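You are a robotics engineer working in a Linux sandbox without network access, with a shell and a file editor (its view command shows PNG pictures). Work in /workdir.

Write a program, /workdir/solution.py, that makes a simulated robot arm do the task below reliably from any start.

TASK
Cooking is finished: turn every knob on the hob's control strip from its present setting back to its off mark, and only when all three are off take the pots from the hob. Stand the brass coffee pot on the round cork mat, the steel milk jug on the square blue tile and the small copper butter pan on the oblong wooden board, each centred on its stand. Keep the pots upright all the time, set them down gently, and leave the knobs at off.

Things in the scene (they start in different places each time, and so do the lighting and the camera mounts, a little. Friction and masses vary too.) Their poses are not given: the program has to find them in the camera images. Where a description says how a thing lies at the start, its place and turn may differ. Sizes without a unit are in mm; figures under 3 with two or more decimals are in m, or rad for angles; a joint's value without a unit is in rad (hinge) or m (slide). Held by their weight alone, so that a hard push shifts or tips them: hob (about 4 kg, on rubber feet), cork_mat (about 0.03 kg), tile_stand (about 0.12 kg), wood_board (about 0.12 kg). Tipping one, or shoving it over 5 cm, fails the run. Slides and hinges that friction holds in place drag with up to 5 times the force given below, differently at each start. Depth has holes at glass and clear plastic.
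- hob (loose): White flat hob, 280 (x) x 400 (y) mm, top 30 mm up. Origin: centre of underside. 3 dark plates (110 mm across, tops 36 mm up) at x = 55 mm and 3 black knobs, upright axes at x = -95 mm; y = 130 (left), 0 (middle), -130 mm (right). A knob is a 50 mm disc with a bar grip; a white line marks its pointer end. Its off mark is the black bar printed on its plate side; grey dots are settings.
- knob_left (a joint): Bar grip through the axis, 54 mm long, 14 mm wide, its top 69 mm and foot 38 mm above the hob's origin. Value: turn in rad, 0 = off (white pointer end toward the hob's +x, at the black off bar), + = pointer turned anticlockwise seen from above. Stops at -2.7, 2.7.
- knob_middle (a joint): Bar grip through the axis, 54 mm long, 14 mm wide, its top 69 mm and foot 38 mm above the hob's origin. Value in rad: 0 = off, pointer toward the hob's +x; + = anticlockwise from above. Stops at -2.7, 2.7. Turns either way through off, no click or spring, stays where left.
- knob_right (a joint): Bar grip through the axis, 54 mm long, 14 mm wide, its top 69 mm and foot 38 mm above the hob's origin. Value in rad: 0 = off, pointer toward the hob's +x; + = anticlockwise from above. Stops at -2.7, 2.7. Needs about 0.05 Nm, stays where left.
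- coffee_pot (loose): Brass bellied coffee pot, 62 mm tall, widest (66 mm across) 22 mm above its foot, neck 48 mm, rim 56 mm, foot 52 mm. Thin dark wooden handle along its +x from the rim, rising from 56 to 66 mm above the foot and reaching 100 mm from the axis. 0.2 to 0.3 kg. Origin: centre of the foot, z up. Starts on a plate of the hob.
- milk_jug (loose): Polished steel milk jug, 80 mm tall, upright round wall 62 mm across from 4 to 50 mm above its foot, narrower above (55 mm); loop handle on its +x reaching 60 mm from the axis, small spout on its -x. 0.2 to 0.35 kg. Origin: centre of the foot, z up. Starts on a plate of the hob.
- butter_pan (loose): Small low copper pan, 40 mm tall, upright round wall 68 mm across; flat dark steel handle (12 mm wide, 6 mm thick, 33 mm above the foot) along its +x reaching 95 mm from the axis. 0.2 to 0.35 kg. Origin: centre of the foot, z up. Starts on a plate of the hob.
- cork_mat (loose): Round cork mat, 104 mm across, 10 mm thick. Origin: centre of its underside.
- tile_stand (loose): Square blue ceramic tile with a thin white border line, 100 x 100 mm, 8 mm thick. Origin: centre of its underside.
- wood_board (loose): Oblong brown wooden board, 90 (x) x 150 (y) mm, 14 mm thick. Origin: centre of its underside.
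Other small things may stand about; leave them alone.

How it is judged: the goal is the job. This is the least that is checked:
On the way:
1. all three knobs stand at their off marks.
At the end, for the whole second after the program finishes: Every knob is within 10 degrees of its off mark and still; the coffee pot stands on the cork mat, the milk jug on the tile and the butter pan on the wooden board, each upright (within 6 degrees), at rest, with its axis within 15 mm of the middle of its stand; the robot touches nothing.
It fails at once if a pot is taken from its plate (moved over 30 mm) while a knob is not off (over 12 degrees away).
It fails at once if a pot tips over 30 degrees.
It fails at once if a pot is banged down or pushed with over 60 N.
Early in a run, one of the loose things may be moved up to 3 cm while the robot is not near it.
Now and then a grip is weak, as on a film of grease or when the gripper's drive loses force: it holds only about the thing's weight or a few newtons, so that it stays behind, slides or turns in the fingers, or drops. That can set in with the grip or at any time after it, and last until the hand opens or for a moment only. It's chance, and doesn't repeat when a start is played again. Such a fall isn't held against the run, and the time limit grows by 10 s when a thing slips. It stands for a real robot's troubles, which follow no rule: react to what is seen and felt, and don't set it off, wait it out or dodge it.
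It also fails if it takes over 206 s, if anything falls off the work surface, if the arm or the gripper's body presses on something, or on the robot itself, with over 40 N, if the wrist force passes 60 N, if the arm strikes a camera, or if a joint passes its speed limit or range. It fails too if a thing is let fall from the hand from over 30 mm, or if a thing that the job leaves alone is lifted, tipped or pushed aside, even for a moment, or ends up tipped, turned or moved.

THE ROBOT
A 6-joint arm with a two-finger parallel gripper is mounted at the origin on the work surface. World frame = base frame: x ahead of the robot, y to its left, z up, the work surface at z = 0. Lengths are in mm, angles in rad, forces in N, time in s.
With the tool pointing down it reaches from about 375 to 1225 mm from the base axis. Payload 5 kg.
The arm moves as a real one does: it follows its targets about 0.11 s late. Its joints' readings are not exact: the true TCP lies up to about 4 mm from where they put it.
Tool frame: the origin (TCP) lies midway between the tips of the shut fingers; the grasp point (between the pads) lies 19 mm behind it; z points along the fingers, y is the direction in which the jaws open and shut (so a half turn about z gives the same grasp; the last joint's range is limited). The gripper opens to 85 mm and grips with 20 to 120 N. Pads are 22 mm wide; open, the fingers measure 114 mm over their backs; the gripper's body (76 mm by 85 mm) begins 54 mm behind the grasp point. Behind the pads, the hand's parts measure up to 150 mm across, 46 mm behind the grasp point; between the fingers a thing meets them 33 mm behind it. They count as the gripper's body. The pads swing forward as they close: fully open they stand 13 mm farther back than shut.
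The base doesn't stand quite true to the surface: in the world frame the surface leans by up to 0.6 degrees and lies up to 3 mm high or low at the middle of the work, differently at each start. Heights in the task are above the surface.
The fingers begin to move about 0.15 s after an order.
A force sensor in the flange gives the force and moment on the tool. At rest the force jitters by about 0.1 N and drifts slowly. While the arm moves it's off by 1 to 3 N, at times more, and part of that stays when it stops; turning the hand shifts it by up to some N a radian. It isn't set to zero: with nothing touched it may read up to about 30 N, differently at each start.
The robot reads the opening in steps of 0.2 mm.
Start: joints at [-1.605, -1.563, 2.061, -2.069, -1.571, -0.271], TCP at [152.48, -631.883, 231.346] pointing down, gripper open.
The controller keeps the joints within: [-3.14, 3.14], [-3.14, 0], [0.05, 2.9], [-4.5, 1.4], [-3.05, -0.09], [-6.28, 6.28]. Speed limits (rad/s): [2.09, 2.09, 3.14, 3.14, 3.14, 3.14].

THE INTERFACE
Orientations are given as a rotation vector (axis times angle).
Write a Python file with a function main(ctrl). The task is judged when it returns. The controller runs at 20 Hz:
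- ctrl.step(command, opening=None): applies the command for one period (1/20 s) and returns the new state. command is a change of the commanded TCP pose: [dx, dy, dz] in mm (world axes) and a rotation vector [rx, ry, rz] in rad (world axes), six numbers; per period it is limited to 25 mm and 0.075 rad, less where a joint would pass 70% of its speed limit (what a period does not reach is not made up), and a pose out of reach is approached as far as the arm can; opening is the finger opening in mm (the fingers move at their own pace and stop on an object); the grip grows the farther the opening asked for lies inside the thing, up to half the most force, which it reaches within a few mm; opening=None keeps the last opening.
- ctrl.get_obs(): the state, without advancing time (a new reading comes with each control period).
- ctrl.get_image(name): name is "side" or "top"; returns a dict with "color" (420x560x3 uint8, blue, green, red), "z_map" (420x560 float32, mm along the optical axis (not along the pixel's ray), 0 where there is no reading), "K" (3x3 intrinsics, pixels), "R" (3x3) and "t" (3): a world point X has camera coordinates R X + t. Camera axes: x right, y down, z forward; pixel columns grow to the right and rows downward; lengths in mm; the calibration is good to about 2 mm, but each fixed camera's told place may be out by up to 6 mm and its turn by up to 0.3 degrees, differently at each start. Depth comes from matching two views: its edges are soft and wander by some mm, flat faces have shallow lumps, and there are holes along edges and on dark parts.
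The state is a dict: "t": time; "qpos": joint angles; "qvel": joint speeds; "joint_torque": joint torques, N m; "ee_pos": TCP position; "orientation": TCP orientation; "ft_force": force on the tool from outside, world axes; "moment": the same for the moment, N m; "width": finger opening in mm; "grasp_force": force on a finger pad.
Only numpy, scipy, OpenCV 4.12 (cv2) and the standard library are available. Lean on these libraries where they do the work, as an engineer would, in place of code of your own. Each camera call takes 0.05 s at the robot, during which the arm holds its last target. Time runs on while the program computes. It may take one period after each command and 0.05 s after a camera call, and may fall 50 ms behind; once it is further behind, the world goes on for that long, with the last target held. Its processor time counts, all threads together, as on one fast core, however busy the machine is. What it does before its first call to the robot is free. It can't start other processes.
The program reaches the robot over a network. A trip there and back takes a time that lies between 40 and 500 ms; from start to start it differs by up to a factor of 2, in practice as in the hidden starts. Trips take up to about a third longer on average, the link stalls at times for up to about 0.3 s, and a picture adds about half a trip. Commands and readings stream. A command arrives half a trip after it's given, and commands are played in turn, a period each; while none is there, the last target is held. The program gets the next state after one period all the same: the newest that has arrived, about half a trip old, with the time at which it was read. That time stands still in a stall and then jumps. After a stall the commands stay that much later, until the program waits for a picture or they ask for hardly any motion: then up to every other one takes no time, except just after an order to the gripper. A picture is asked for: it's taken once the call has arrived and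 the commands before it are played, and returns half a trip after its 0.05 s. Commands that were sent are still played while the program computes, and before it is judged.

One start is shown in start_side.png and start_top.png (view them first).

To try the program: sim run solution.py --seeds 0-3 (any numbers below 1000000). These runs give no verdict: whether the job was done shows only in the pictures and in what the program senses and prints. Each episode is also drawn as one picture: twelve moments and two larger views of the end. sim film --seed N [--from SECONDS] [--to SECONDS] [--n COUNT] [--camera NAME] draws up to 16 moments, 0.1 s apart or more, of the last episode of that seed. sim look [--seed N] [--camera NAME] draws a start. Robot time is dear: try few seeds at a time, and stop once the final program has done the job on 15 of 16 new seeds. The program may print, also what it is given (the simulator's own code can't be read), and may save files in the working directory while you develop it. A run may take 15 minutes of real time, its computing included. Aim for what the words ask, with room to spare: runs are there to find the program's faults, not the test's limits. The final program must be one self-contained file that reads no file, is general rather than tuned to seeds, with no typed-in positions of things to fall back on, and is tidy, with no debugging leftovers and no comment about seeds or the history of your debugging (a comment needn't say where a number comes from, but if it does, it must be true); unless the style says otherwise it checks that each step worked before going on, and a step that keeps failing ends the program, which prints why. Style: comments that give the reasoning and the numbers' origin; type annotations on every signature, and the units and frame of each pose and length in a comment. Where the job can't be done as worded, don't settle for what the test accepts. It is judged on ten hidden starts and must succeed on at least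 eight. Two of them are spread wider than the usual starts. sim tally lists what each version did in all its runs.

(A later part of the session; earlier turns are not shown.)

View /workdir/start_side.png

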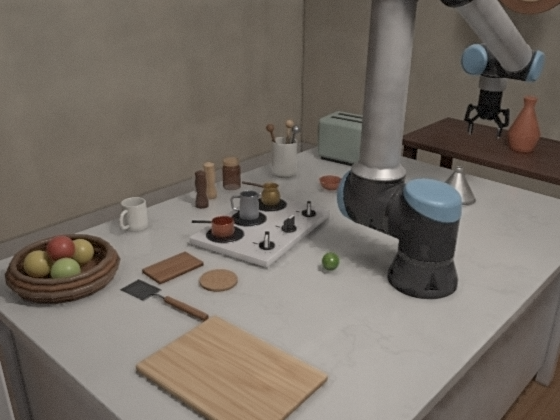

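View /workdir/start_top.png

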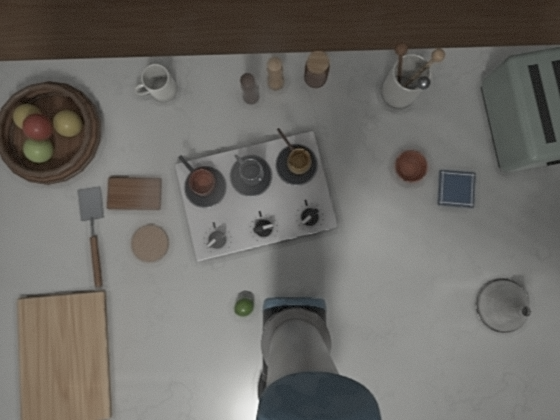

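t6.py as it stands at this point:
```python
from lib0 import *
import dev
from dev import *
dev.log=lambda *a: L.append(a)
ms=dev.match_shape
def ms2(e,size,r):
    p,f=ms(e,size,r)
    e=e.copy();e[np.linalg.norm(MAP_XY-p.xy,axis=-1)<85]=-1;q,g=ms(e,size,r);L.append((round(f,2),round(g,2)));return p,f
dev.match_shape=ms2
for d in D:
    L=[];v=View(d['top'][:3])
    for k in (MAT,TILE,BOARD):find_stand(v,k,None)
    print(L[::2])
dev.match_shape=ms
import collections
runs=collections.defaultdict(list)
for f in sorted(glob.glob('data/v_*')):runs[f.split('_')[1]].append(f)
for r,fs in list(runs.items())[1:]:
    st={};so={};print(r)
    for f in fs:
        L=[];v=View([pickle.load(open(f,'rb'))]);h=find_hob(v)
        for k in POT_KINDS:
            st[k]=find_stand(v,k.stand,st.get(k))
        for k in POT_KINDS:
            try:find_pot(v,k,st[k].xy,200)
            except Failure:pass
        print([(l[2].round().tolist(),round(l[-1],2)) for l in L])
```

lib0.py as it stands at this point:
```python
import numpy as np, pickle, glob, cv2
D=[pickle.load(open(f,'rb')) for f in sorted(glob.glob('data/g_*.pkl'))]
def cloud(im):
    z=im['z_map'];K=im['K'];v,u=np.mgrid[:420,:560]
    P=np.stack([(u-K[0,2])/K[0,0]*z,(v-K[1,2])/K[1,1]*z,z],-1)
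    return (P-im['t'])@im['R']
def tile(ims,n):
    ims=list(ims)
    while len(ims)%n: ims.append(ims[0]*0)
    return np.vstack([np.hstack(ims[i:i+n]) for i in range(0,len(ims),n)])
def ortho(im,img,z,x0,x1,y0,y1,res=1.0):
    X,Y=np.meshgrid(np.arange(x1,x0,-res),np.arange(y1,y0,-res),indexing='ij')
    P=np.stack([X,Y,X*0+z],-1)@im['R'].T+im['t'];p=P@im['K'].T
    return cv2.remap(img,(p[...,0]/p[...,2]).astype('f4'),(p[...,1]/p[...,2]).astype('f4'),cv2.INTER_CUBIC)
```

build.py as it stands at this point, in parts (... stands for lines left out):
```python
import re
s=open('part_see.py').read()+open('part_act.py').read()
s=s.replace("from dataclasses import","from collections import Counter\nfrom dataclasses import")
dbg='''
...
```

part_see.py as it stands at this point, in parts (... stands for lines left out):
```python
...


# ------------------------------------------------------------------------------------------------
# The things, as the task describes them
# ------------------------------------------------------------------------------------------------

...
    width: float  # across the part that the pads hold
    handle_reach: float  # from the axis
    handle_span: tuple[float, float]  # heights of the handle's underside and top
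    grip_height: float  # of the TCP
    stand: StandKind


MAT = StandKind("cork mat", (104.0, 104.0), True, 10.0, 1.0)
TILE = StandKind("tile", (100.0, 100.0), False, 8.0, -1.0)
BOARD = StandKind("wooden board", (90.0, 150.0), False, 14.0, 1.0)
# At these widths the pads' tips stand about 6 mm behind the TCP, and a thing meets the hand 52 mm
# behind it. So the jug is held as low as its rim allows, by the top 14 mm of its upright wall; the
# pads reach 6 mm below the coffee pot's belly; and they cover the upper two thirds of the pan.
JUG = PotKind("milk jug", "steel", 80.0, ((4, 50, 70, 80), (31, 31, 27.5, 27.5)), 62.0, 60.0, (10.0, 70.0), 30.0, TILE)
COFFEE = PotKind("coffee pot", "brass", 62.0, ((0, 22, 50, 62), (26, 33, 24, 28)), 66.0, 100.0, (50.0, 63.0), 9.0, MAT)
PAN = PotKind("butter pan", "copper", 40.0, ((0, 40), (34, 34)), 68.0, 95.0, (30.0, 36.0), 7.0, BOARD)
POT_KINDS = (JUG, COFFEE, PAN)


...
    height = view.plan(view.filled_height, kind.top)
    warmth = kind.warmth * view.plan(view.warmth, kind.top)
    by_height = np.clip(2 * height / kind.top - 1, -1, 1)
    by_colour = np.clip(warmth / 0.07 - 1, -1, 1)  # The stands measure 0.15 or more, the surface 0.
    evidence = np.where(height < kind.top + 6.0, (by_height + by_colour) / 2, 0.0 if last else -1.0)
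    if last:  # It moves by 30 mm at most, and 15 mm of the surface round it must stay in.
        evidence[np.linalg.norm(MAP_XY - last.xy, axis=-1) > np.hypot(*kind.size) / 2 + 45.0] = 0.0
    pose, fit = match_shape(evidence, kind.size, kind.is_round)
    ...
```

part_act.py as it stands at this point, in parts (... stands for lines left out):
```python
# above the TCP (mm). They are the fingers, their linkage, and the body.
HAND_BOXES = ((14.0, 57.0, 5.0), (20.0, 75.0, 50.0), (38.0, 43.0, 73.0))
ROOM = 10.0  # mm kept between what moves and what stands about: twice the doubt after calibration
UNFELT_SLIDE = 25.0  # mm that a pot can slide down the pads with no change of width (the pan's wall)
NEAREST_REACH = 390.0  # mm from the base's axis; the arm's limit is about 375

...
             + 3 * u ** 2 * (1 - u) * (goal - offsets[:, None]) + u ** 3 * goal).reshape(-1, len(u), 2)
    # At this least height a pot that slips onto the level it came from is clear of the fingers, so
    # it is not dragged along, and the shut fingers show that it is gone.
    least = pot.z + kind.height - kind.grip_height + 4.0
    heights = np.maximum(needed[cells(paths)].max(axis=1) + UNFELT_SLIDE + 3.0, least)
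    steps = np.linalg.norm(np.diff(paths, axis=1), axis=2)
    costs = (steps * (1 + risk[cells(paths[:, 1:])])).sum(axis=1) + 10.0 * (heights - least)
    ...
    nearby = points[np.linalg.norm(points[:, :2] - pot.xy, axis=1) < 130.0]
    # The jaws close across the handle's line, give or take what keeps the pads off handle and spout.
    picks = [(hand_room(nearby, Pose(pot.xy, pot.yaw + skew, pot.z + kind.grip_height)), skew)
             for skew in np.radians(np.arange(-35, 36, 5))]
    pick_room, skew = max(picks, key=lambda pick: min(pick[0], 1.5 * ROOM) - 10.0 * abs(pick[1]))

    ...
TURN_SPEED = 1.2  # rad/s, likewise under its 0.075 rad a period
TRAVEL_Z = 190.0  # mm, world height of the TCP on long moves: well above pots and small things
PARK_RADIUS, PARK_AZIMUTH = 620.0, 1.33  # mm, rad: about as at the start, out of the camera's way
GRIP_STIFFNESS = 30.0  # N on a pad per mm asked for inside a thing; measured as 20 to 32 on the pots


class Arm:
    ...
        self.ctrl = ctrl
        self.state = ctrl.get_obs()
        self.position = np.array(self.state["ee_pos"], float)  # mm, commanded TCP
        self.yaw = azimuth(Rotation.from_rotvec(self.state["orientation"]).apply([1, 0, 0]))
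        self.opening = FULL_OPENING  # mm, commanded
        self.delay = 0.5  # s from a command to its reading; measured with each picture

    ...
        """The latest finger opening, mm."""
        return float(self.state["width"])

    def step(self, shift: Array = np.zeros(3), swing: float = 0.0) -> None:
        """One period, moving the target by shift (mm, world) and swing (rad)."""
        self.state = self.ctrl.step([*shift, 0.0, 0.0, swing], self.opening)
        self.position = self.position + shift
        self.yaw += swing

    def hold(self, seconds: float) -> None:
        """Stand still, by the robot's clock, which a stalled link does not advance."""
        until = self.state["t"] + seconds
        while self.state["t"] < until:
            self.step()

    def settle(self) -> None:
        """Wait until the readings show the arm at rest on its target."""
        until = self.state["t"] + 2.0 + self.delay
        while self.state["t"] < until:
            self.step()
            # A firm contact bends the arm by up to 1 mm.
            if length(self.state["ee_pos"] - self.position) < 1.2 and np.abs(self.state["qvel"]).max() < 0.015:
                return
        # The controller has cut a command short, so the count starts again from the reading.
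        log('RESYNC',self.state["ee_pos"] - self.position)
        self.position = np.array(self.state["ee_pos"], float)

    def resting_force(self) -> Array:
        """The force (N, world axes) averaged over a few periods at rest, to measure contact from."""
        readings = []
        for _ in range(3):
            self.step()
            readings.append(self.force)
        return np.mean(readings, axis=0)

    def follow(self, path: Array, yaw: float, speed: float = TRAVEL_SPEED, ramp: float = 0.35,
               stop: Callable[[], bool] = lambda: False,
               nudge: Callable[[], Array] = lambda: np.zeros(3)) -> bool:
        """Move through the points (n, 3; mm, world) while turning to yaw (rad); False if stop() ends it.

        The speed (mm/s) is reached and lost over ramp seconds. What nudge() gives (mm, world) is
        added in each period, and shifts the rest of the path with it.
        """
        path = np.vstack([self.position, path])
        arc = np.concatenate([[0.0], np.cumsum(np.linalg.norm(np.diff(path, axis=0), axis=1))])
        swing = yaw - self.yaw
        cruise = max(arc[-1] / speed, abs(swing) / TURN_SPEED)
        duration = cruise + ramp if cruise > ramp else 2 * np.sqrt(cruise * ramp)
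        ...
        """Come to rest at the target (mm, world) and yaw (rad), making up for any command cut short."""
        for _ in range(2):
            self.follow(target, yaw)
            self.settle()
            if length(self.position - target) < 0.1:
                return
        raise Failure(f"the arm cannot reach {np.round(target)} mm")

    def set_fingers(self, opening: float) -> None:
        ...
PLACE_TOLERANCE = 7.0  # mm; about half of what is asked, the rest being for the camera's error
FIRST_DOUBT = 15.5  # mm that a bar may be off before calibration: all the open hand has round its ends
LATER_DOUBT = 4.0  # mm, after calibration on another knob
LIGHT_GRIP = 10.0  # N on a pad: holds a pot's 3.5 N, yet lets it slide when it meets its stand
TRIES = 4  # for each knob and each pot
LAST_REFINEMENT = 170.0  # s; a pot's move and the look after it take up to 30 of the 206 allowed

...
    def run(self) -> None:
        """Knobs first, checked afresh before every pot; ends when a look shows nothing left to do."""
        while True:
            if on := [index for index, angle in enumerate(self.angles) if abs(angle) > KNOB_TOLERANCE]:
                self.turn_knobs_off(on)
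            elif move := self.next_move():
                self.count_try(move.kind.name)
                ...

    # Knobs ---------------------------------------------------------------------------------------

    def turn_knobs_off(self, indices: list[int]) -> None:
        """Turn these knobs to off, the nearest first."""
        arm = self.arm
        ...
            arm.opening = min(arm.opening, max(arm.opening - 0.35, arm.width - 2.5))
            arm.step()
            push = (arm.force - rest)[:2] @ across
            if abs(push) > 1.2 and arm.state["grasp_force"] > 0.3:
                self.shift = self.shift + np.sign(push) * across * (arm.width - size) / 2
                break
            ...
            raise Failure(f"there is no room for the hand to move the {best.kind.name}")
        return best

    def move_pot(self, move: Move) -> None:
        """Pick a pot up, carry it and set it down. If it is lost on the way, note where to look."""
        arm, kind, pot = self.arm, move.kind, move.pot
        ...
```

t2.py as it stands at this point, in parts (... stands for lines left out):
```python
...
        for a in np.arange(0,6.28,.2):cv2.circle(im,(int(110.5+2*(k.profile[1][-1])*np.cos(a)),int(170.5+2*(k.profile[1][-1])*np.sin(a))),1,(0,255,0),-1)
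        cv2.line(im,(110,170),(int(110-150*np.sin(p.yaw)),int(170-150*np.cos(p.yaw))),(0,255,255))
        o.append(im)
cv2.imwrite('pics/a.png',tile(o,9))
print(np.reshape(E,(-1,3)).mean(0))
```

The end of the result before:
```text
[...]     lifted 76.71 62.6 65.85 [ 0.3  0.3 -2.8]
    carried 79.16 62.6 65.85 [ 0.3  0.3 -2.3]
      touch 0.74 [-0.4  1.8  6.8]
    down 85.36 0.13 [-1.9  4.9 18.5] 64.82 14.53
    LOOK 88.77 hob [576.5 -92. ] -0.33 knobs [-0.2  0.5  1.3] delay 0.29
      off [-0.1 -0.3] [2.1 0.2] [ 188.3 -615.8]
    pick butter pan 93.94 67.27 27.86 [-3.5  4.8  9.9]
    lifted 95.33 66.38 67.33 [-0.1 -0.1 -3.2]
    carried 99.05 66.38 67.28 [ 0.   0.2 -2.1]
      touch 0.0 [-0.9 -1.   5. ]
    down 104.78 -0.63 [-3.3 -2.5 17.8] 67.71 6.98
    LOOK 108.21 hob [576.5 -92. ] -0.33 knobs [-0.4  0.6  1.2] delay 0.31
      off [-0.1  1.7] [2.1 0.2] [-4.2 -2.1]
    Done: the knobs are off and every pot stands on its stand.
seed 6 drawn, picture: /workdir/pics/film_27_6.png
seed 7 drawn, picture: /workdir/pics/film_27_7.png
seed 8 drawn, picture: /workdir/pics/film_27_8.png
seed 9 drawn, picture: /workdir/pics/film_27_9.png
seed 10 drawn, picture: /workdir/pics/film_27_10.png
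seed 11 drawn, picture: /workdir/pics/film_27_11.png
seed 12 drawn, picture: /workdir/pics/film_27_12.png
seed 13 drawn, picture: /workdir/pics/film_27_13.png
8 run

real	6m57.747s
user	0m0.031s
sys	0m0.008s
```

```bash
cd /workdir; grep -A6 "carried 99.53" r1.txt; grep -E "light" r1.txt | tr -s ' ' | tr '\n' ';' | cut -c1-2500; sim film --seed 11 --from 55 --to 64 --n 12 --camera side;  sim film --seed 6 --from 99.5 --to 103.5 --n 12 --camera side
```

```text
    carried 99.53 66.6 67.47 [ 1.1  0.7 -2.9]
      light 67.49 20.56
      light 67.49 20.55
    light 101.72 68.15 0.3
    down 107.37 -6.0 [-0.1 -0.1  0.2] 68.15 0.24
    LOOK 111.24 hob [562.6 104.1] 0.5 knobs [-0.5 -0.8  0.6] delay 0.29
    stand tile [358. 352.] 0.45
 light 63.71 38.38; light 64.6 17.74; light 64.6 64.82 13.23; light 83.38 61.49 14.12; light 67.49 20.56; light 67.49 20.55; light 101.72 68.15 0.3; light 61.05 28.89; light 67.59 61.72 9.42; light 63.71 38.35; light 64.6 17.14; light 88.93 64.82 12.89; light 67.49 20.87; light 109.1 67.71 6.96; light 61.05 27.33; light 67.3 61.49 10.2; light 63.71 38.02; light 64.6 17.85; light 86.44 64.82 13.29; light 67.04 33.67; light 106.23 67.71 6.07; light 60.83 33.51; light 61.62 61.49 10.31; light 67.49 19.69; light 80.65 67.71 8.02; light 63.71 37.74; light 64.6 17.93; light 112.87 64.82 13.34; light 61.05 28.6; light 66.88 61.72 9.51; light 63.71 39.46; light 64.6 17.44; light 86.3 64.82 13.04; light 67.49 21.3; light 105.47 67.71 6.42; light 66.82 38.3; light 61.03 67.71 7.31; light 60.83 33.32; light 78.8 61.49 10.42; light 63.71 37.43; light 64.6 17.99; light 98.33 64.82 13.39; light 60.83 30.78; light 61.99 61.49 11.65; light 63.71 38.76; light 64.6 17.62; light 81.35 64.82 13.15; light 67.49 20.27; light 99.53 67.71 7.53; light 60.83 32.43; light 62.01 61.49 10.91; light 63.49 42.23; light 64.6 18.95; light 81.72 64.82 13.75; light 67.27 27.71; light 100.89 67.71 5.93;
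picture: /workdir/pics/part_0_11.png
picture: /workdir/pics/part_1_6.png
```

View /workdir/pics/part_0_11.png

View /workdir/pics/film_27_9.png

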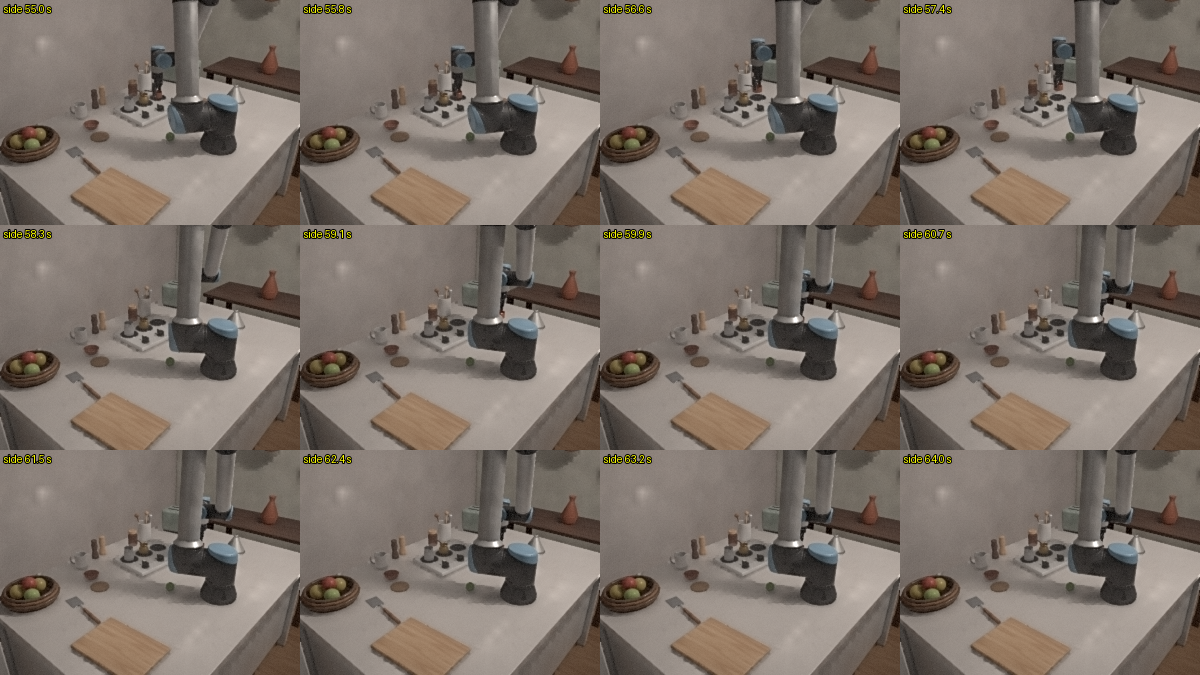

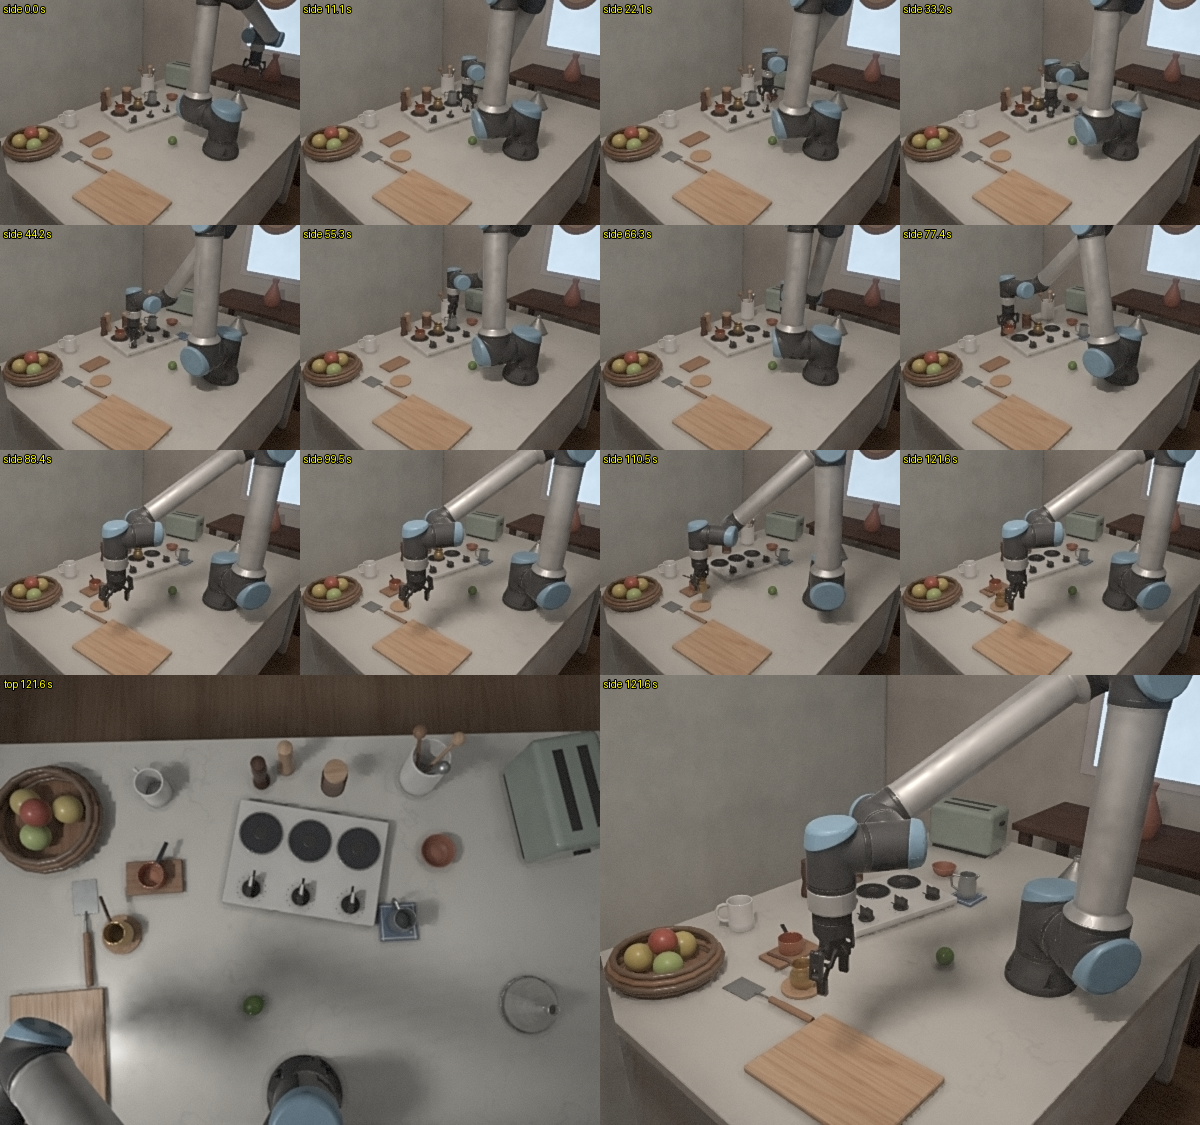

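```bash
cd /workdir; python3 - <<'E'
s=open('part_see.py').read()
s=s.replace('''    grip_height: float  # of the TCP
    stand: StandKind
''','''    grip_height: float  # of the TCP
    light_opening: float  # the opening that was measured to grip it with about 12 N
    stand: StandKind

    @property
    def clear_lift(self) -> float:
        """The lift (mm) at which the fingers are clear of the rim if the pot stays behind."""
        return self.height - self.grip_height
''')
a=s.index('JUG = PotKind');b=s.index('POT_KINDS =')
s=s[:a]+'''JUG = PotKind("milk jug", "steel", height=80.0, profile=((4, 50, 70, 80), (31, 31, 27.5, 27.5)),
              width=62.0, handle_reach=60.0, handle_span=(10.0, 70.0),
              grip_height=30.0, light_opening=61.5, stand=TILE)
COFFEE = PotKind("coffee pot", "brass", height=62.0, profile=((0, 22, 50, 62), (26, 33, 24, 28)),
                 width=66.0, handle_reach=100.0, handle_span=(50.0, 63.0),
                 grip_height=9.0, light_opening=64.9, stand=MAT)
PAN = PotKind("butter pan", "copper", height=40.0, profile=((0, 40), (34, 34)),
              width=68.0, handle_reach=95.0, handle_span=(30.0, 36.0),
              grip_height=7.0, light_opening=67.6, stand=BOARD)
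'''+s[b:]
s=s.replace("# The things, as the task describes them","# The things (sizes from the task; estimated where it gives none)")
s=s.replace('''    by_colour = np.clip(warmth / 0.07 - 1, -1, 1)  # The stands measure 0.15 or more, the surface 0.
    evidence = np.where(height < kind.top + 6.0, (by_height + by_colour) / 2, 0.0 if last else -1.0)
''','''    # The stands measure over 0.14. The wrong colour counts more than none, which may be a glare.
    by_colour = np.clip(warmth / 0.07 - 1, -2, 1)
    evidence = np.maximum((by_height + by_colour) / 2, -1)
    evidence[~(height < kind.top + 6.0)] = 0.0 if last else -1.0
''')
open('part_see.py','w').write(s)

s=open('part_act.py').read()
s=s.replace("UNFELT_SLIDE = 25.0  # mm that a pot can slide down the pads with no change of width (the pan's wall)","UNFELT_SLIDE = 27.0  # mm that a pot can slide down the pads with no change of width (the pan's wall)").replace("UNFELT_SLIDE + 3.0","UNFELT_SLIDE")
s=s.replace("least = pot.z + kind.height - kind.grip_height + 4.0","least = pot.z + kind.clear_lift + 4.0")
s=s.replace("np.arange(-35, 36, 5)","np.arange(-45, 46, 5)")
s=s.replace("GRIP_STIFFNESS = 30.0  # N on a pad per mm asked for inside a thing; measured as 20 to 32 on the pots\n","")
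s=s.replace("LIGHT_GRIP = 10.0  # N on a pad: holds a pot's 3.5 N, yet lets it slide when it meets its stand\n","LIGHT_GRIP = 12.0  # N on a pad: holds a pot's 3.5 N, yet lets it slide when it meets its stand\nGRIP_STIFFNESS = 38.0  # N on a pad per mm asked for inside a pot; the most measured\n")
a=s.index("    def hold(");b=s.index("    def resting_force")
s=s[:a]+'''    def hold(self, seconds: float) -> None:
        """Stand still for so many seconds, both of commands and of readings, as a stall parts the two."""
        until = self.state["t"] + seconds
        for _ in range(round(seconds / PERIOD)):
            self.step()
        while self.state["t"] < until:
            self.step()

    def wait_for(self, condition: Callable[[], bool]) -> bool:
        """Stand still until the readings meet the condition; False if they do not within 2 s of the delay."""
        until = self.state["t"] + self.delay + 2.0
        while self.state["t"] < until:
            self.step()
            if condition():
                return True
        return False

    def yaw_error(self) -> float:
        """The hand's yaw as read less its yaw as commanded, rad."""
        tool_x = Rotation.from_rotvec(self.state["orientation"]).apply([1.0, 0.0, 0.0])
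        return float(wrap(azimuth(tool_x) - self.yaw))

    def settle(self) -> bool:
        """Wait until the readings show the arm at rest on its target; False if it rests elsewhere."""
        def at_rest() -> bool:  # A firm contact bends the arm by up to 1 mm.
            return bool(length(self.state["ee_pos"] - self.position) < 1.2 and abs(self.yaw_error()) < 0.01
                        and np.abs(self.state["qvel"]).max() < 0.015)

        if self.wait_for(at_rest):
            return True
        # The controller has cut a command short, so the count starts again from the reading.
        log('RESYNC',self.state["ee_pos"] - self.position,self.yaw_error())
        self.position = np.array(self.state["ee_pos"], float)
        self.yaw += self.yaw_error()
        return False

'''+s[b:]
s=s.replace('''        self.yaw = azimuth(Rotation.from_rotvec(self.state["orientation"]).apply([1, 0, 0]))
''','''        self.yaw = 0.0  # rad, commanded; not wrapped, so that it counts the last joint's turns
        self.yaw += self.yaw_error()
''')
s=s.replace('''            self.settle()
            if length(self.position - target) < 0.1:
                return
''','''            if self.settle():
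                return
''')
s=s.replace('''    def step(self, shift''','''    @property
    def grip(self) -> float:
        """The latest force on a pad, N."""
        return float(self.state["grasp_force"])

    def step(self, shift''').replace('arm.state["grasp_force"] > 0.3','arm.grip > 0.3')
s=s.replace('''            if on := [index for index, angle in enumerate(self.angles) if abs(angle) > KNOB_TOLERANCE]:
''','''            if on := self.knobs_to_turn():
''')
s=s.replace('''    def turn_knobs_off(''','''    def knobs_to_turn(self) -> list[int]:
        """The indices of the knobs that are not at off."""
        on = []
        for index, (name, angle) in enumerate(zip(KNOB_NAMES, self.angles)):
            # When the hand has twice set a knob to off, a small reading is the camera's own error.
            tolerance = KNOB_TOLERANCE if self.tries[f"{name} knob"] < 2 else np.radians(9.0)
            if abs(angle) > tolerance:
                on.append(index)
        # The calibration needs one knob gripped, even if all are off.
        return on if on or self.calibrated else [1]

    def turn_knobs_off(''')
a=s.index("    def move_pot(");b=s.index("def main(")
s=s[:a]+'''    def has_slid(self, kind: PotKind) -> bool:
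        """Whether the fingers have closed on a narrower part of the pot, or on nothing."""
        return self.arm.width < kind.light_opening - 3.2  # A full grip sinks in by up to 2.3 mm more.

    def is_lost(self, kind: PotKind) -> bool:
        """Whether the fingers have closed further than any part of the pot allows."""
        return self.arm.width < kind.width - 22.0

    def move_pot(self, move: Move) -> None:
        """Pick a pot up, carry it and set it down. After a slip, leave it for the next look to find."""
        arm, kind = self.arm, move.kind
        path = self.world(move.path, move.carry_z + kind.grip_height)
        self.pick_up(move, path[0, 2])
        if self.has_slid(kind):
            print(f"The {kind.name} slipped as it was lifted; it will be gripped afresh.")
            self.set_down(kind, move.pot.xy, move.pot.z)
        else:
            self.carry(kind, path, move.place_yaw)
            self.set_down(kind, move.path[-1], kind.stand.top)
        if self.is_lost(kind):
            print(f"The {kind.name} has slipped out of the hand; it will be looked for.")
            arm.to_height(max(TRAVEL_Z, arm.position[2]))  # Opening just over the pot could knock it.
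        arm.set_fingers(FULL_OPENING)

    def pick_up(self, move: Move, lift_z: float) -> None:
        """Grip the pot and raise the TCP to the world height lift_z (mm)."""
        arm, kind, pot = self.arm, move.kind, move.pot
        arm.opening = FULL_OPENING
        target = self.world(pot.xy, pot.z + kind.grip_height)
        arm.travel(target[:2], move.pick_yaw)
        arm.arrive(self.world(pot.xy, pot.z + kind.height + 15.0), move.pick_yaw)
        arm.to_height(target[2], 120.0)
        arm.settle()
        f0=arm.force
        # The pads swing downward as they close, which under a full grip would press the pot onto
        # its plate with 25 N. So they close lightly, and tighten as the lift begins.
        arm.set_fingers(kind.light_opening - 0.4)
        log('pick',kind.name,arm.state['t'],arm.width,arm.grip,arm.force-f0)
        arm.opening = kind.width - 25.0  # Far inside, so that the fingers follow a sliding pot.
        arm.hold(0.1)
        arm.to_height(lift_z, 100.0)
        arm.settle()
        log('lifted',arm.state['t'],arm.width,arm.grip,arm.force-f0)

    def carry(self, kind: PotKind, path: Array, yaw: float) -> None:
        """Carry the pot along the TCP's path (n, 3; mm, world), turning to yaw (rad); stop if it is lost."""
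        arm = self.arm
        ceiling = path[:, 2].max() + kind.clear_lift - UNFELT_SLIDE

        def lift_if_slid() -> Array:
            # A pot that has slid and then caught again hangs low, and must still clear the knobs.
            return np.array([0.0, 0.0, 4.0 if self.has_slid(kind) and arm.position[2] < ceiling else 0.0])

        arm.follow(path, yaw, 250.0, 0.5, stop=lambda: self.is_lost(kind), nudge=lift_if_slid)
        self.sought[kind] = arm.state["ee_pos"][:2] - self.shift
        arm.settle()
        log('carried',arm.state['t'],arm.width,arm.grip)

    def set_down(self, kind: PotKind, xy: Array, level: float) -> None:
        """Lower the pot in hand until it is felt to stand at the scene point xy on the level (mm).

        Held firmly, a pot meets its stand at some 25 N a mm, too stiff to stop in time over this
        link. Under a light grip it slides in the fingers instead, which bounds the force.
        """
        arm = self.arm
        down = self.world(xy, level + kind.grip_height)[2]
        # Down to here the hand touches nothing, however far the pot has slid and even if it has fallen.
        if not self.is_lost(kind):
            arm.to_height(down + kind.clear_lift, 150.0)
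            arm.settle()
        if self.is_lost(kind):
            return
        if self.has_slid(kind):
            arm.opening = arm.width + 0.8  # Still inside: under a full grip the pads sink in further.
        else:
            # Still firm, but the fingers no longer close over the rim if the pot falls now.
            arm.opening = kind.light_opening - 3.0
            arm.to_height(down + UNFELT_SLIDE, 100.0)
            arm.opening = kind.light_opening
        self.ease_grip(kind)
        arm.settle()
        rest = arm.resting_force()
        log('light',arm.state['t'],arm.width,arm.grip)
        # Heights are good to about 4 mm: slow from 5 mm above, and by 6 mm below the pot must stand,
        # even if a weak grip passes on too little force to tell.
        while (above := arm.position[2] - down) > -6.0:
            if arm.grip < 0.5:
                print(f"The {kind.name} slipped out as it was lowered; it will be looked at.")
                break
            arm.step(np.array([0.0, 0.0, -(15.0 if above > 5.0 else 2.5) * PERIOD]))
            if arm.force[2] - rest[2] > 4.0:
                log('  touch',arm.state['ee_pos'][2]-down,arm.force-rest)
                arm.hold(arm.delay)  # Motion upsets the sensor by some N; a real contact stays.
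                if arm.force[2] - rest[2] > 4.0:
                    break
        log('down',arm.state['t'],above,arm.force-rest,arm.width,arm.grip)

    def ease_grip(self, kind: PotKind) -> None:
        """Having ordered a wider opening, widen it further by steps until the grip is light."""
        arm = self.arm
        for _ in range(4):
            # Each step must show in the readings before the next, or a stall would let the pot go.
            eased = max(arm.grip - 3.0, 1.5 * LIGHT_GRIP)
            arm.wait_for(lambda: arm.grip < eased)
            arm.hold(0.2)
            if arm.grip < 1.5 * LIGHT_GRIP:
                return
            log('  ease',arm.width,arm.grip)
            arm.opening = min(arm.opening + (arm.grip - LIGHT_GRIP) / GRIP_STIFFNESS, kind.light_opening)


'''+s[b:]
open('part_act.py','w').write(s)
E
python3 build.py; python3 t6.py | head -12
cat > t7.py <<'E'
from lib0 import *
import dev
from dev import *
dev.log=lambda *a:0
W=[]
for d in D:
    v=View(d['top'][:3]);r=[]
    for k in (MAT,TILE,BOARD):
        p=find_stand(v,k,None);r.append(v.sample(v.warmth,p.xy+np.indices((30,30)).transpose(1,2,0)-15.,k.top).mean())
    W.append(r)
print(np.abs(W).min(0)*100,np.abs(W).max(0)*100)
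im=cv2.imread('start_top.png');cv2.imwrite('pics/a.png',cv2.resize(im[190:260,190:340],None,fx=6,fy=6,interpolation=cv2.INTER_CUBIC))
E
python3 t7.py
cat dev.py > inj.py; cat >> inj.py <<'E'

# test harness: open the fingers for a moment part-way through the first carry of each of two pots
_carry=Job.carry
CNT=[0]
def carry(self,kind,path,yaw):
    CNT[0]+=1
    if CNT[0] not in (1,3): return _carry(self,kind,path,yaw)
    frac=np.random.default_rng(int(abs(self.hob.xy[1]))+CNT[0]).uniform(.15,.95);tgt=path[int(frac*59),:2]
    real=self.arm.ctrl;n=[0];arm=self.arm
    class C:
        def step(s,c,o):
            if n[0] or length(arm.position[:2]-tgt)<12:
                n[0]+=1
                if n[0]==1: log('INJECT',kind.name,frac,tgt,self.hob.from_scene(tgt))
                if n[0]<4:o=kind.width+4
            return real.step(c,o)
    arm.ctrl=C();_carry(self,kind,path,yaw);arm.ctrl=real
Job.carry=carry
E
sim run inj.py --seeds 20-23 > r2.txt; grep -vE "^ *(stand|grip|feel|turned|disturbed) " r2.txt
```

View /workdir/pics/a.png

```text
[(0.78, 0.55), (0.72, 0.19), (0.83, 0.45)]
[(0.81, 0.53), (0.71, 0.18), (0.81, 0.44)]
[(0.78, 0.56), (0.71, 0.18), (0.82, 0.43)]
[(0.78, 0.54), (0.72, 0.18), (0.83, 0.48)]
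[(0.81, 0.51), (0.73, 0.18), (0.82, 0.44)]
[(0.77, 0.53), (0.71, 0.17), (0.81, 0.44)]
[(0.78, 0.47), (0.72, 0.18), (0.82, 0.44)]
[(0.78, 0.5), (0.74, 0.18), (0.8, 0.44)]
[(0.78, 0.55), (0.74, 0.18), (0.81, 0.44)]
[(0.79, 0.54), (0.72, 0.18), (0.82, 0.42)]
[(0.78, 0.5), (0.69, 0.18), (0.8, 0.45)]
[(0.79, 0.51), (0.73, 0.18), (0.81, 0.43)]
[13.9 14.8 15.5] [19.1 19.1 20.2]
seed 20: ran (72.34 s, 1.48 s of it while the program computed)
  peaks (forces smoothed over 0.04 s; joint_speed as a share of its limit): {'wrist_N': 18.99, 'joint_speed': 0.42}
  printed:
    RUN 22101705
    LOOK 0.69 hob [575.2 -39.8] -0.17 knobs [  78.8 -127.2   49.7] delay 0.23
    pot milk jug [625.4 -52.8] 30.0 0.74
    pot coffee pot [ 613.4 -174.8] 30.0 0.79
    pot butter pan [659.4  81.2] 30.0 0.6
    LOOK 52.87 hob [575.3 -39.7] -0.17 knobs [0.6 0.  2.1] delay 0.28
    pot milk jug [625.4 -52.8] 30.0 0.74
    pot coffee pot [ 613.4 -174.8] 30.0 0.82
    pot butter pan [659.4  81.2] 30.0 0.59
      off [117.4 323.2] [  11.4 -554.8] [277.4 517.2]
    plan milk jug room 30.0 30.0 skew 0.0 swing 0.0 z 104.28 cost 787.57
    plan coffee pot room 18.43 30.0 skew 0.0 swing 0.0 z 99.65 cost 1265.18
    plan butter pan room 30.0 30.0 skew 0.0 swing 0.0 z 114.43 cost 1699.34
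    pick milk jug 58.42 61.49 16.06 [-2.5  0.4  5.6]
    lifted 59.92 59.94 65.12 [ 0.3  0.2 -3.6]
    INJECT milk jug 0.73 [ 511.9 -276.8] [ -23.6 -244.3]
    carried 62.34 37.07 0.0
    The milk jug has slipped out of the hand; it will be looked for.
    LOOK 65.62 hob [575.4 -39.7] -0.16 knobs [0.6 0.2 1.6] delay 0.33
    pot milk jug [ 458.9 -178.3] 8.0 0.29
    Looking again, as the milk jug is not to be seen standing upright.
    LOOK 70.79 hob [575.4 -39.7] -0.16 knobs [0.6 0.3 1.6] delay 0.27
    pot milk jug [ 458.9 -178.3] 8.0 0.29
    Stopped: the milk jug is not to be seen standing upright.
seed 21: ran (99.93 s, 2.06 s of it while the program computed)
  peaks (forces smoothed over 0.04 s; joint_speed as a share of its limit): {'wrist_N': 22.25, 'joint_speed': 0.49}
  printed:
    RUN 22101818
    LOOK 0.83 hob [619.1  73.2] 0.06 knobs [ 97.2 -39.5  78.8] delay 0.28
    pot milk jug [678.   84.3] 30.0 0.74
    pot coffee pot [662.  212.3] 30.0 0.79
    pot butter pan [684.  -57.7] 36.0 0.56
    LOOK 50.03 hob [619.4  73.3] 0.06 knobs [ 0.4 -1.5  1.1] delay 0.29
    pot milk jug [676.   84.3] 30.0 0.71
    pot coffee pot [662.  212.3] 30.0 0.78
    pot butter pan [684.  -57.7] 36.0 0.58
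      off [310.  514.3] [118.  476.3] [ 124.  -475.7]
    plan milk jug room 30.0 23.55 skew 0.0 swing 0.17 z 92.98 cost 1005.84
    plan coffee pot room 25.05 30.0 skew 0.0 swing 0.0 z 98.55 cost 1098.16
    plan butter pan room 30.0 30.0 skew 0.0 swing 0.0 z 133.8 cost 1506.82
    pick milk jug 55.49 61.49 15.56 [-2.2 -0.9  4. ]
    lifted 56.84 59.94 65.08 [-0.2  0.3 -3.8]
    INJECT milk jug 0.87 [ 394.8 -421.1] [-251.5 -481.3]
    carried 60.12 37.07 0.0
    The milk jug has slipped out of the hand; it will be looked for.
    LOOK 63.35 hob [619.4  73.4] 0.06 knobs [ 0.2 -0.9  0.7] delay 0.35
    pot milk jug [ 378.9 -436.6] 8.0 0.75
    pot coffee pot [662.  212.3] 30.0 0.78
    pot butter pan [684.  -57.7] 36.0 0.57
      off [12.9 -6.6] [118.  476.3] [ 124.  -475.7]
    plan milk jug room 30.0 30.0 skew 0.0 swing 0.0 z 62.0 cost 14.54
    plan coffee pot room 30.0 30.0 skew 0.0 swing 0.0 z 93.0 cost 809.3
    plan butter pan room 30.0 30.0 skew 0.0 swing 0.0 z 106.73 cost 1213.61
    pick milk jug 67.68 61.49 16.65 [-0.   1.   4.4]
    lifted 69.03 60.16 65.14 [ 0.8 -0.1 -2.8]
    carried 69.69 60.16 65.14
    light 71.63 61.49 11.59
      touch 0.18 [-0.3  0.6  5.2]
    down 75.54 -0.38 [-1.2  3.4 16.4] 61.49 12.65
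    LOOK 78.86 hob [619.4  73.3] 0.05 knobs [ 0.3 -1.4  1.2] delay 0.29
    pot milk jug [ 365.4 -433.7] 0.0 0.72
    pot coffee pot [662.  212.3] 30.0 0.78
    pot butter pan [684.  -57.7] 36.0 0.56
      off [-0.6 -1.7] [118.  476.3] [ 124.  -475.7]
    plan coffee pot room 30.0 30.0 skew 0.0 swing 0.0 z 93.0 cost 789.28
    plan butter pan room 30.0 30.0 skew 0.0 swing 0.0 z 105.37 cost 1192.18
    pick coffee pot 84.94 64.82 14.64 [-2.3  3.4  7.3]
    lifted 86.32 62.6 65.9 [ 0.5  0.3 -3.1]
    INJECT coffee pot 0.8 [ 570.  -215.7] [ -65.1 -285.9]
    carried 89.38 41.07 0.0
    The coffee pot has slipped out of the hand; it will be looked for.
    LOOK 93.1 hob [619.4  73.4] 0.05 knobs [-0.5 -0.9  0.5] delay 0.3
    pot milk jug [ 365.4 -429.7] 8.0 0.73
    pot coffee pot [ 402.9 -314.9] 30.0 0.07
    Looking again, as the coffee pot is not to be seen standing upright.
    LOOK 98.28 hob [619.4  73.4] 0.05 knobs [ 0.1 -1.4  1. ] delay 0.29
    pot milk jug [ 365.4 -429.7] 8.0 0.73
    pot coffee pot [ 402.9 -314.9] 30.0 0.12
    Stopped: the coffee pot is not to be seen standing upright.
seed 22: ran (99.85 s, 2.23 s of it while the program computed)
  peaks (forces smoothed over 0.04 s; joint_speed as a share of its limit): {'wrist_N': 22.08, 'joint_speed': 0.51}
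  printed:
    RUN 22101721
    LOOK 0.65 hob [608.   53.1] -0.01 knobs [ 81.6 -41.  117.7] delay 0.22
    pot milk jug [657.   52.5] 30.0 0.71
    pot coffee pot [671.  176.5] 30.0 0.81
    pot butter pan [667.  -79.5] 30.0 0.64
    LOOK 50.56 hob [608.1  53.3] -0.01 knobs [-0.3 -0.1  1.3] delay 0.24
    pot milk jug [657.   52.5] 30.0 0.7
    pot coffee pot [673.  176.5] 30.0 0.8
    pot butter pan [667.  -79.5] 30.0 0.63
      off [ 235.  -277.5] [331.  558.5] [  99.  -463.5]
    plan milk jug room 30.0 30.0 skew 0.0 swing 0.0 z 90.37 cost 783.52
    plan coffee pot room 21.24 30.0 skew 0.0 swing 0.0 z 99.29 cost 1327.83
    plan butter pan room 30.0 30.0 skew 0.0 swing 0.0 z 100.79 cost 1396.09
    pick milk jug 55.99 61.49 15.6 [-3.2 -2.1  6.2]
    lifted 57.35 59.94 65.14 [ 0.5 -1.  -3.7]
    INJECT milk jug 0.33 [543.9 107.2] [-64.9  53.2]
    carried 59.25 37.07 0.0
    The milk jug has slipped out of the hand; it will be looked for.
    LOOK 62.57 hob [608.1  53.2] -0.01 knobs [-0.   0.1  1.1] delay 0.24
    pot milk jug [496.3 118.1] 30.0 0.62
    pot coffee pot [673.  176.5] 30.0 0.79
    pot butter pan [667.  -79.5] 30.0 0.64
      off [  74.3 -211.9] [331.  558.5] [  99.  -463.5]
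    plan milk jug room 14.53 30.0 skew -0.61 swing 0.0 z 88.99 cost 380.57
    plan coffee pot room 30.0 30.0 skew 0.0 swing 0.0 z 93.0 cost 1011.29
    plan butter pan room 30.0 30.0 skew 0.0 swing 0.0 z 111.63 cost 1199.35
    pick milk jug 67.53 61.49 15.53 [-0.6  0.4  5. ]
    lifted 68.88 59.94 65.12 [ 0.8  0.5 -3.1]
    carried 70.88 59.94 65.13
    light 73.12 61.49 10.47
      touch -0.26 [-1.1  0.2  4.8]
    down 77.03 -0.75 [-3.2 -0.6 15.1] 61.49 11.41
    LOOK 80.38 hob [608.1  53.2] -0.01 knobs [0.1 0.2 1.9] delay 0.27
    pot milk jug [422. 330.] 0.0 0.71
    pot coffee pot [671.  176.5] 30.0 0.79
    pot butter pan [667.  -79.5] 30.0 0.63
      off [ 0. -0.] [329.  558.5] [  99.  -463.5]
    plan coffee pot room 30.0 30.0 skew 0.0 swing 0.0 z 93.0 cost 999.18
    plan butter pan room 30.0 30.0 skew 0.0 swing 0.0 z 97.96 cost 1088.18
    pick coffee pot 85.47 64.82 14.94 [-4.6 -3.   8.3]
    lifted 86.78 62.6 65.91 [-0.2 -0.1 -2.9]
    INJECT coffee pot 0.73 [ 506.7 -273.5] [ -97.6 -327.9]
    carried 90.06 41.07 0.0
    The coffee pot has slipped out of the hand; it will be looked for.
    LOOK 93.22 hob [608.1  53.2] -0.01 knobs [0.1 0.3 1.1] delay 0.27
    pot milk jug [422. 330.] 0.0 0.72
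    pot coffee pot [ 380.1 -320. ] 10.0 -0.07
    Looking again, as the coffee pot is not to be seen standing upright.
    LOOK 98.25 hob [608.1  53.2] -0.01 knobs [-0.2  0.4  1.6] delay 0.23
    pot milk jug [422. 330.] 0.0 0.74
    pot coffee pot [ 380.1 -318. ] 10.0 -0.05
    Stopped: the coffee pot is not to be seen standing upright.
seed 23: ran (116.72 s, 2.27 s of it while the program computed)
  peaks (forces smoothed over 0.04 s; joint_speed as a share of its limit): {'wrist_N': 30.14, 'joint_speed': 0.48}
  printed:
    RUN 22101438
    LOOK 0.79 hob [599.5  84.8] -0.01 knobs [102.1 -54.   57.5] delay 0.26
    pot milk jug [650.5 216. ] 30.0 0.75
    pot coffee pot [652.5  76. ] 30.0 0.79
    pot butter pan [650.5 -46. ] 36.0 0.61
    LOOK 53.96 hob [599.6  84.6] -0.01 knobs [-1.8  0.3  0.4] delay 0.33
    pot milk jug [650.5 216. ] 30.0 0.75
    pot coffee pot [652.5  74. ] 30.0 0.76
    pot butter pan [650.5 -46. ] 36.0 0.62
      off [ 292.5 -168. ] [  70.5 -294. ] [ 92.5 200. ]
    plan milk jug room 30.0 30.0 skew 0.0 swing 0.0 z 90.0 cost 621.45
    plan coffee pot room 28.52 25.21 skew 0.0 swing 0.0 z 98.79 cost 912.37
    plan butter pan room 30.0 30.0 skew 0.0 swing 0.0 z 85.22 cost 639.56
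    pick milk jug 59.15 61.49 16.67 [-0.8  4.4  8.4]
    lifted 60.52 60.16 65.21 [-0.3 -0.4 -3.5]
    INJECT milk jug 0.19 [671.7 287.7] [ 69.8 204. ]
    carried 62.2 37.07 0.0
    The milk jug has slipped out of the hand; it will be looked for.
    LOOK 65.7 hob [599.7  84.7] -0.01 knobs [-2.6 -0.4 -0.4] delay 0.29
    pot milk jug [682.4 314.1] 0.0 0.76
    pot coffee pot [652.5  74. ] 30.0 0.79
    pot butter pan [650.5 -46. ] 36.0 0.64
      off [324.4 -69.9] [  70.5 -296. ] [ 92.5 200. ]
    plan milk jug room 0.0 30.0 skew 0.0 swing 0.0 z 60.31 cost 422.3
    plan coffee pot room 28.53 25.45 skew 0.0 swing 0.17 z 93.0 cost 572.43
    plan butter pan room 25.75 30.0 skew 0.0 swing 0.0 z 86.56 cost 643.46
    pick coffee pot 71.31 64.82 14.6 [-3.6  3.2 10.3]
    lifted 73.06 62.83 65.89 [-0.6 -0.1 -3.2]
    carried 75.11 62.83 65.89
    light 77.51 64.82 11.27
      touch 0.43 [-1.2 -1.   4.1]
    down 81.27 -0.13 [-4.  -1.8 13.4] 65.05 11.79
    LOOK 85.12 hob [599.7  84.6] -0.01 knobs [-2.3 -0.7 -0.2] delay 0.31
    pot milk jug [680.4 314.1] 0.0 0.77
    pot coffee pot [582.2 367.9] 0.0 0.75
    pot butter pan [652.5 -48. ] 30.0 0.61
      off [322.4 -69.9] [ 0.2 -0.1] [ 94.5 198. ]
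    plan milk jug room 0.0 30.0 skew 0.0 swing 0.0 z 92.59 cost 1099.78
    plan butter pan room 30.0 30.0 skew 0.0 swing 0.0 z 73.0 cost 498.52
    pick butter pan 90.72 73.93 8.92 [-4.3 18.1 17.5]
    lifted 92.11 66.6 67.39 [-0.1 -0.2 -2.9]
    INJECT butter pan 0.61 [ 603.5 -167. ] [   6.6 -251.6]
    carried 93.88 43.07 0.0
    The butter pan has slipped out of the hand; it will be looked for.
    LOOK 97.78 hob [599.6  84.7] -0.01 knobs [-2.8 -0.3 -0.3] delay 0.34
    pot milk jug [680.4 314.1] 0.0 0.78
    pot coffee pot [582.2 367.9] 0.0 0.76
    pot butter pan [ 631.5 -212.1] 0.0 0.47
      off [322.4 -69.9] [ 0.2 -2.1] [73.5 33.9]
    plan milk jug room 0.0 30.0 skew 0.0 swing 0.0 z 91.86 cost 1084.72
    plan butter pan room 15.2 30.0 skew 0.0 swing 0.0 z 45.71 cost 201.8
    pick butter pan 103.09 67.49 21.43 [ 0.6 -0.1  1.5]
    lifted 104.39 66.82 67.5 [-0.6 -0.4 -3.4]
    carried 105.57 67.04 57.2
    light 107.06 67.71 15.5
      touch -0.24 [-1.1  0.1  4.4]
    down 111.09 -0.75 [-2.3  0.9 10. ] 67.71 16.09
    LOOK 115.0 hob [599.6  84.8] -0.01 knobs [-2.9 -0.7 -0.1] delay 0.29
    pot milk jug [680.4 314.1] 0.0 0.74
    pot coffee pot [580.2 365.9] 10.0 0.74
    pot butter pan [ 554.2 -248.5] 14.0 0.54
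      off [322.4 -69.9] [-1.8 -2.1] [-3.8 -2.5]
    plan milk jug room 0.0 25.1 skew 0.0 swing 0.0 z 91.94 cost 1083.16
    Stopped: there is no room for the hand to move the milk jug.
seed 20 drawn, picture: /workdir/pics/film_31_20.png
seed 21 drawn, picture: /workdir/pics/film_31_21.png
seed 22 drawn, picture: /workdir/pics/film_31_22.png
seed 23 drawn, picture: /workdir/pics/film_31_23.png
4 run
Exception ignored on flushing sys.stdout:
BrokenPipeError: [Errno 32] Broken pipe
```

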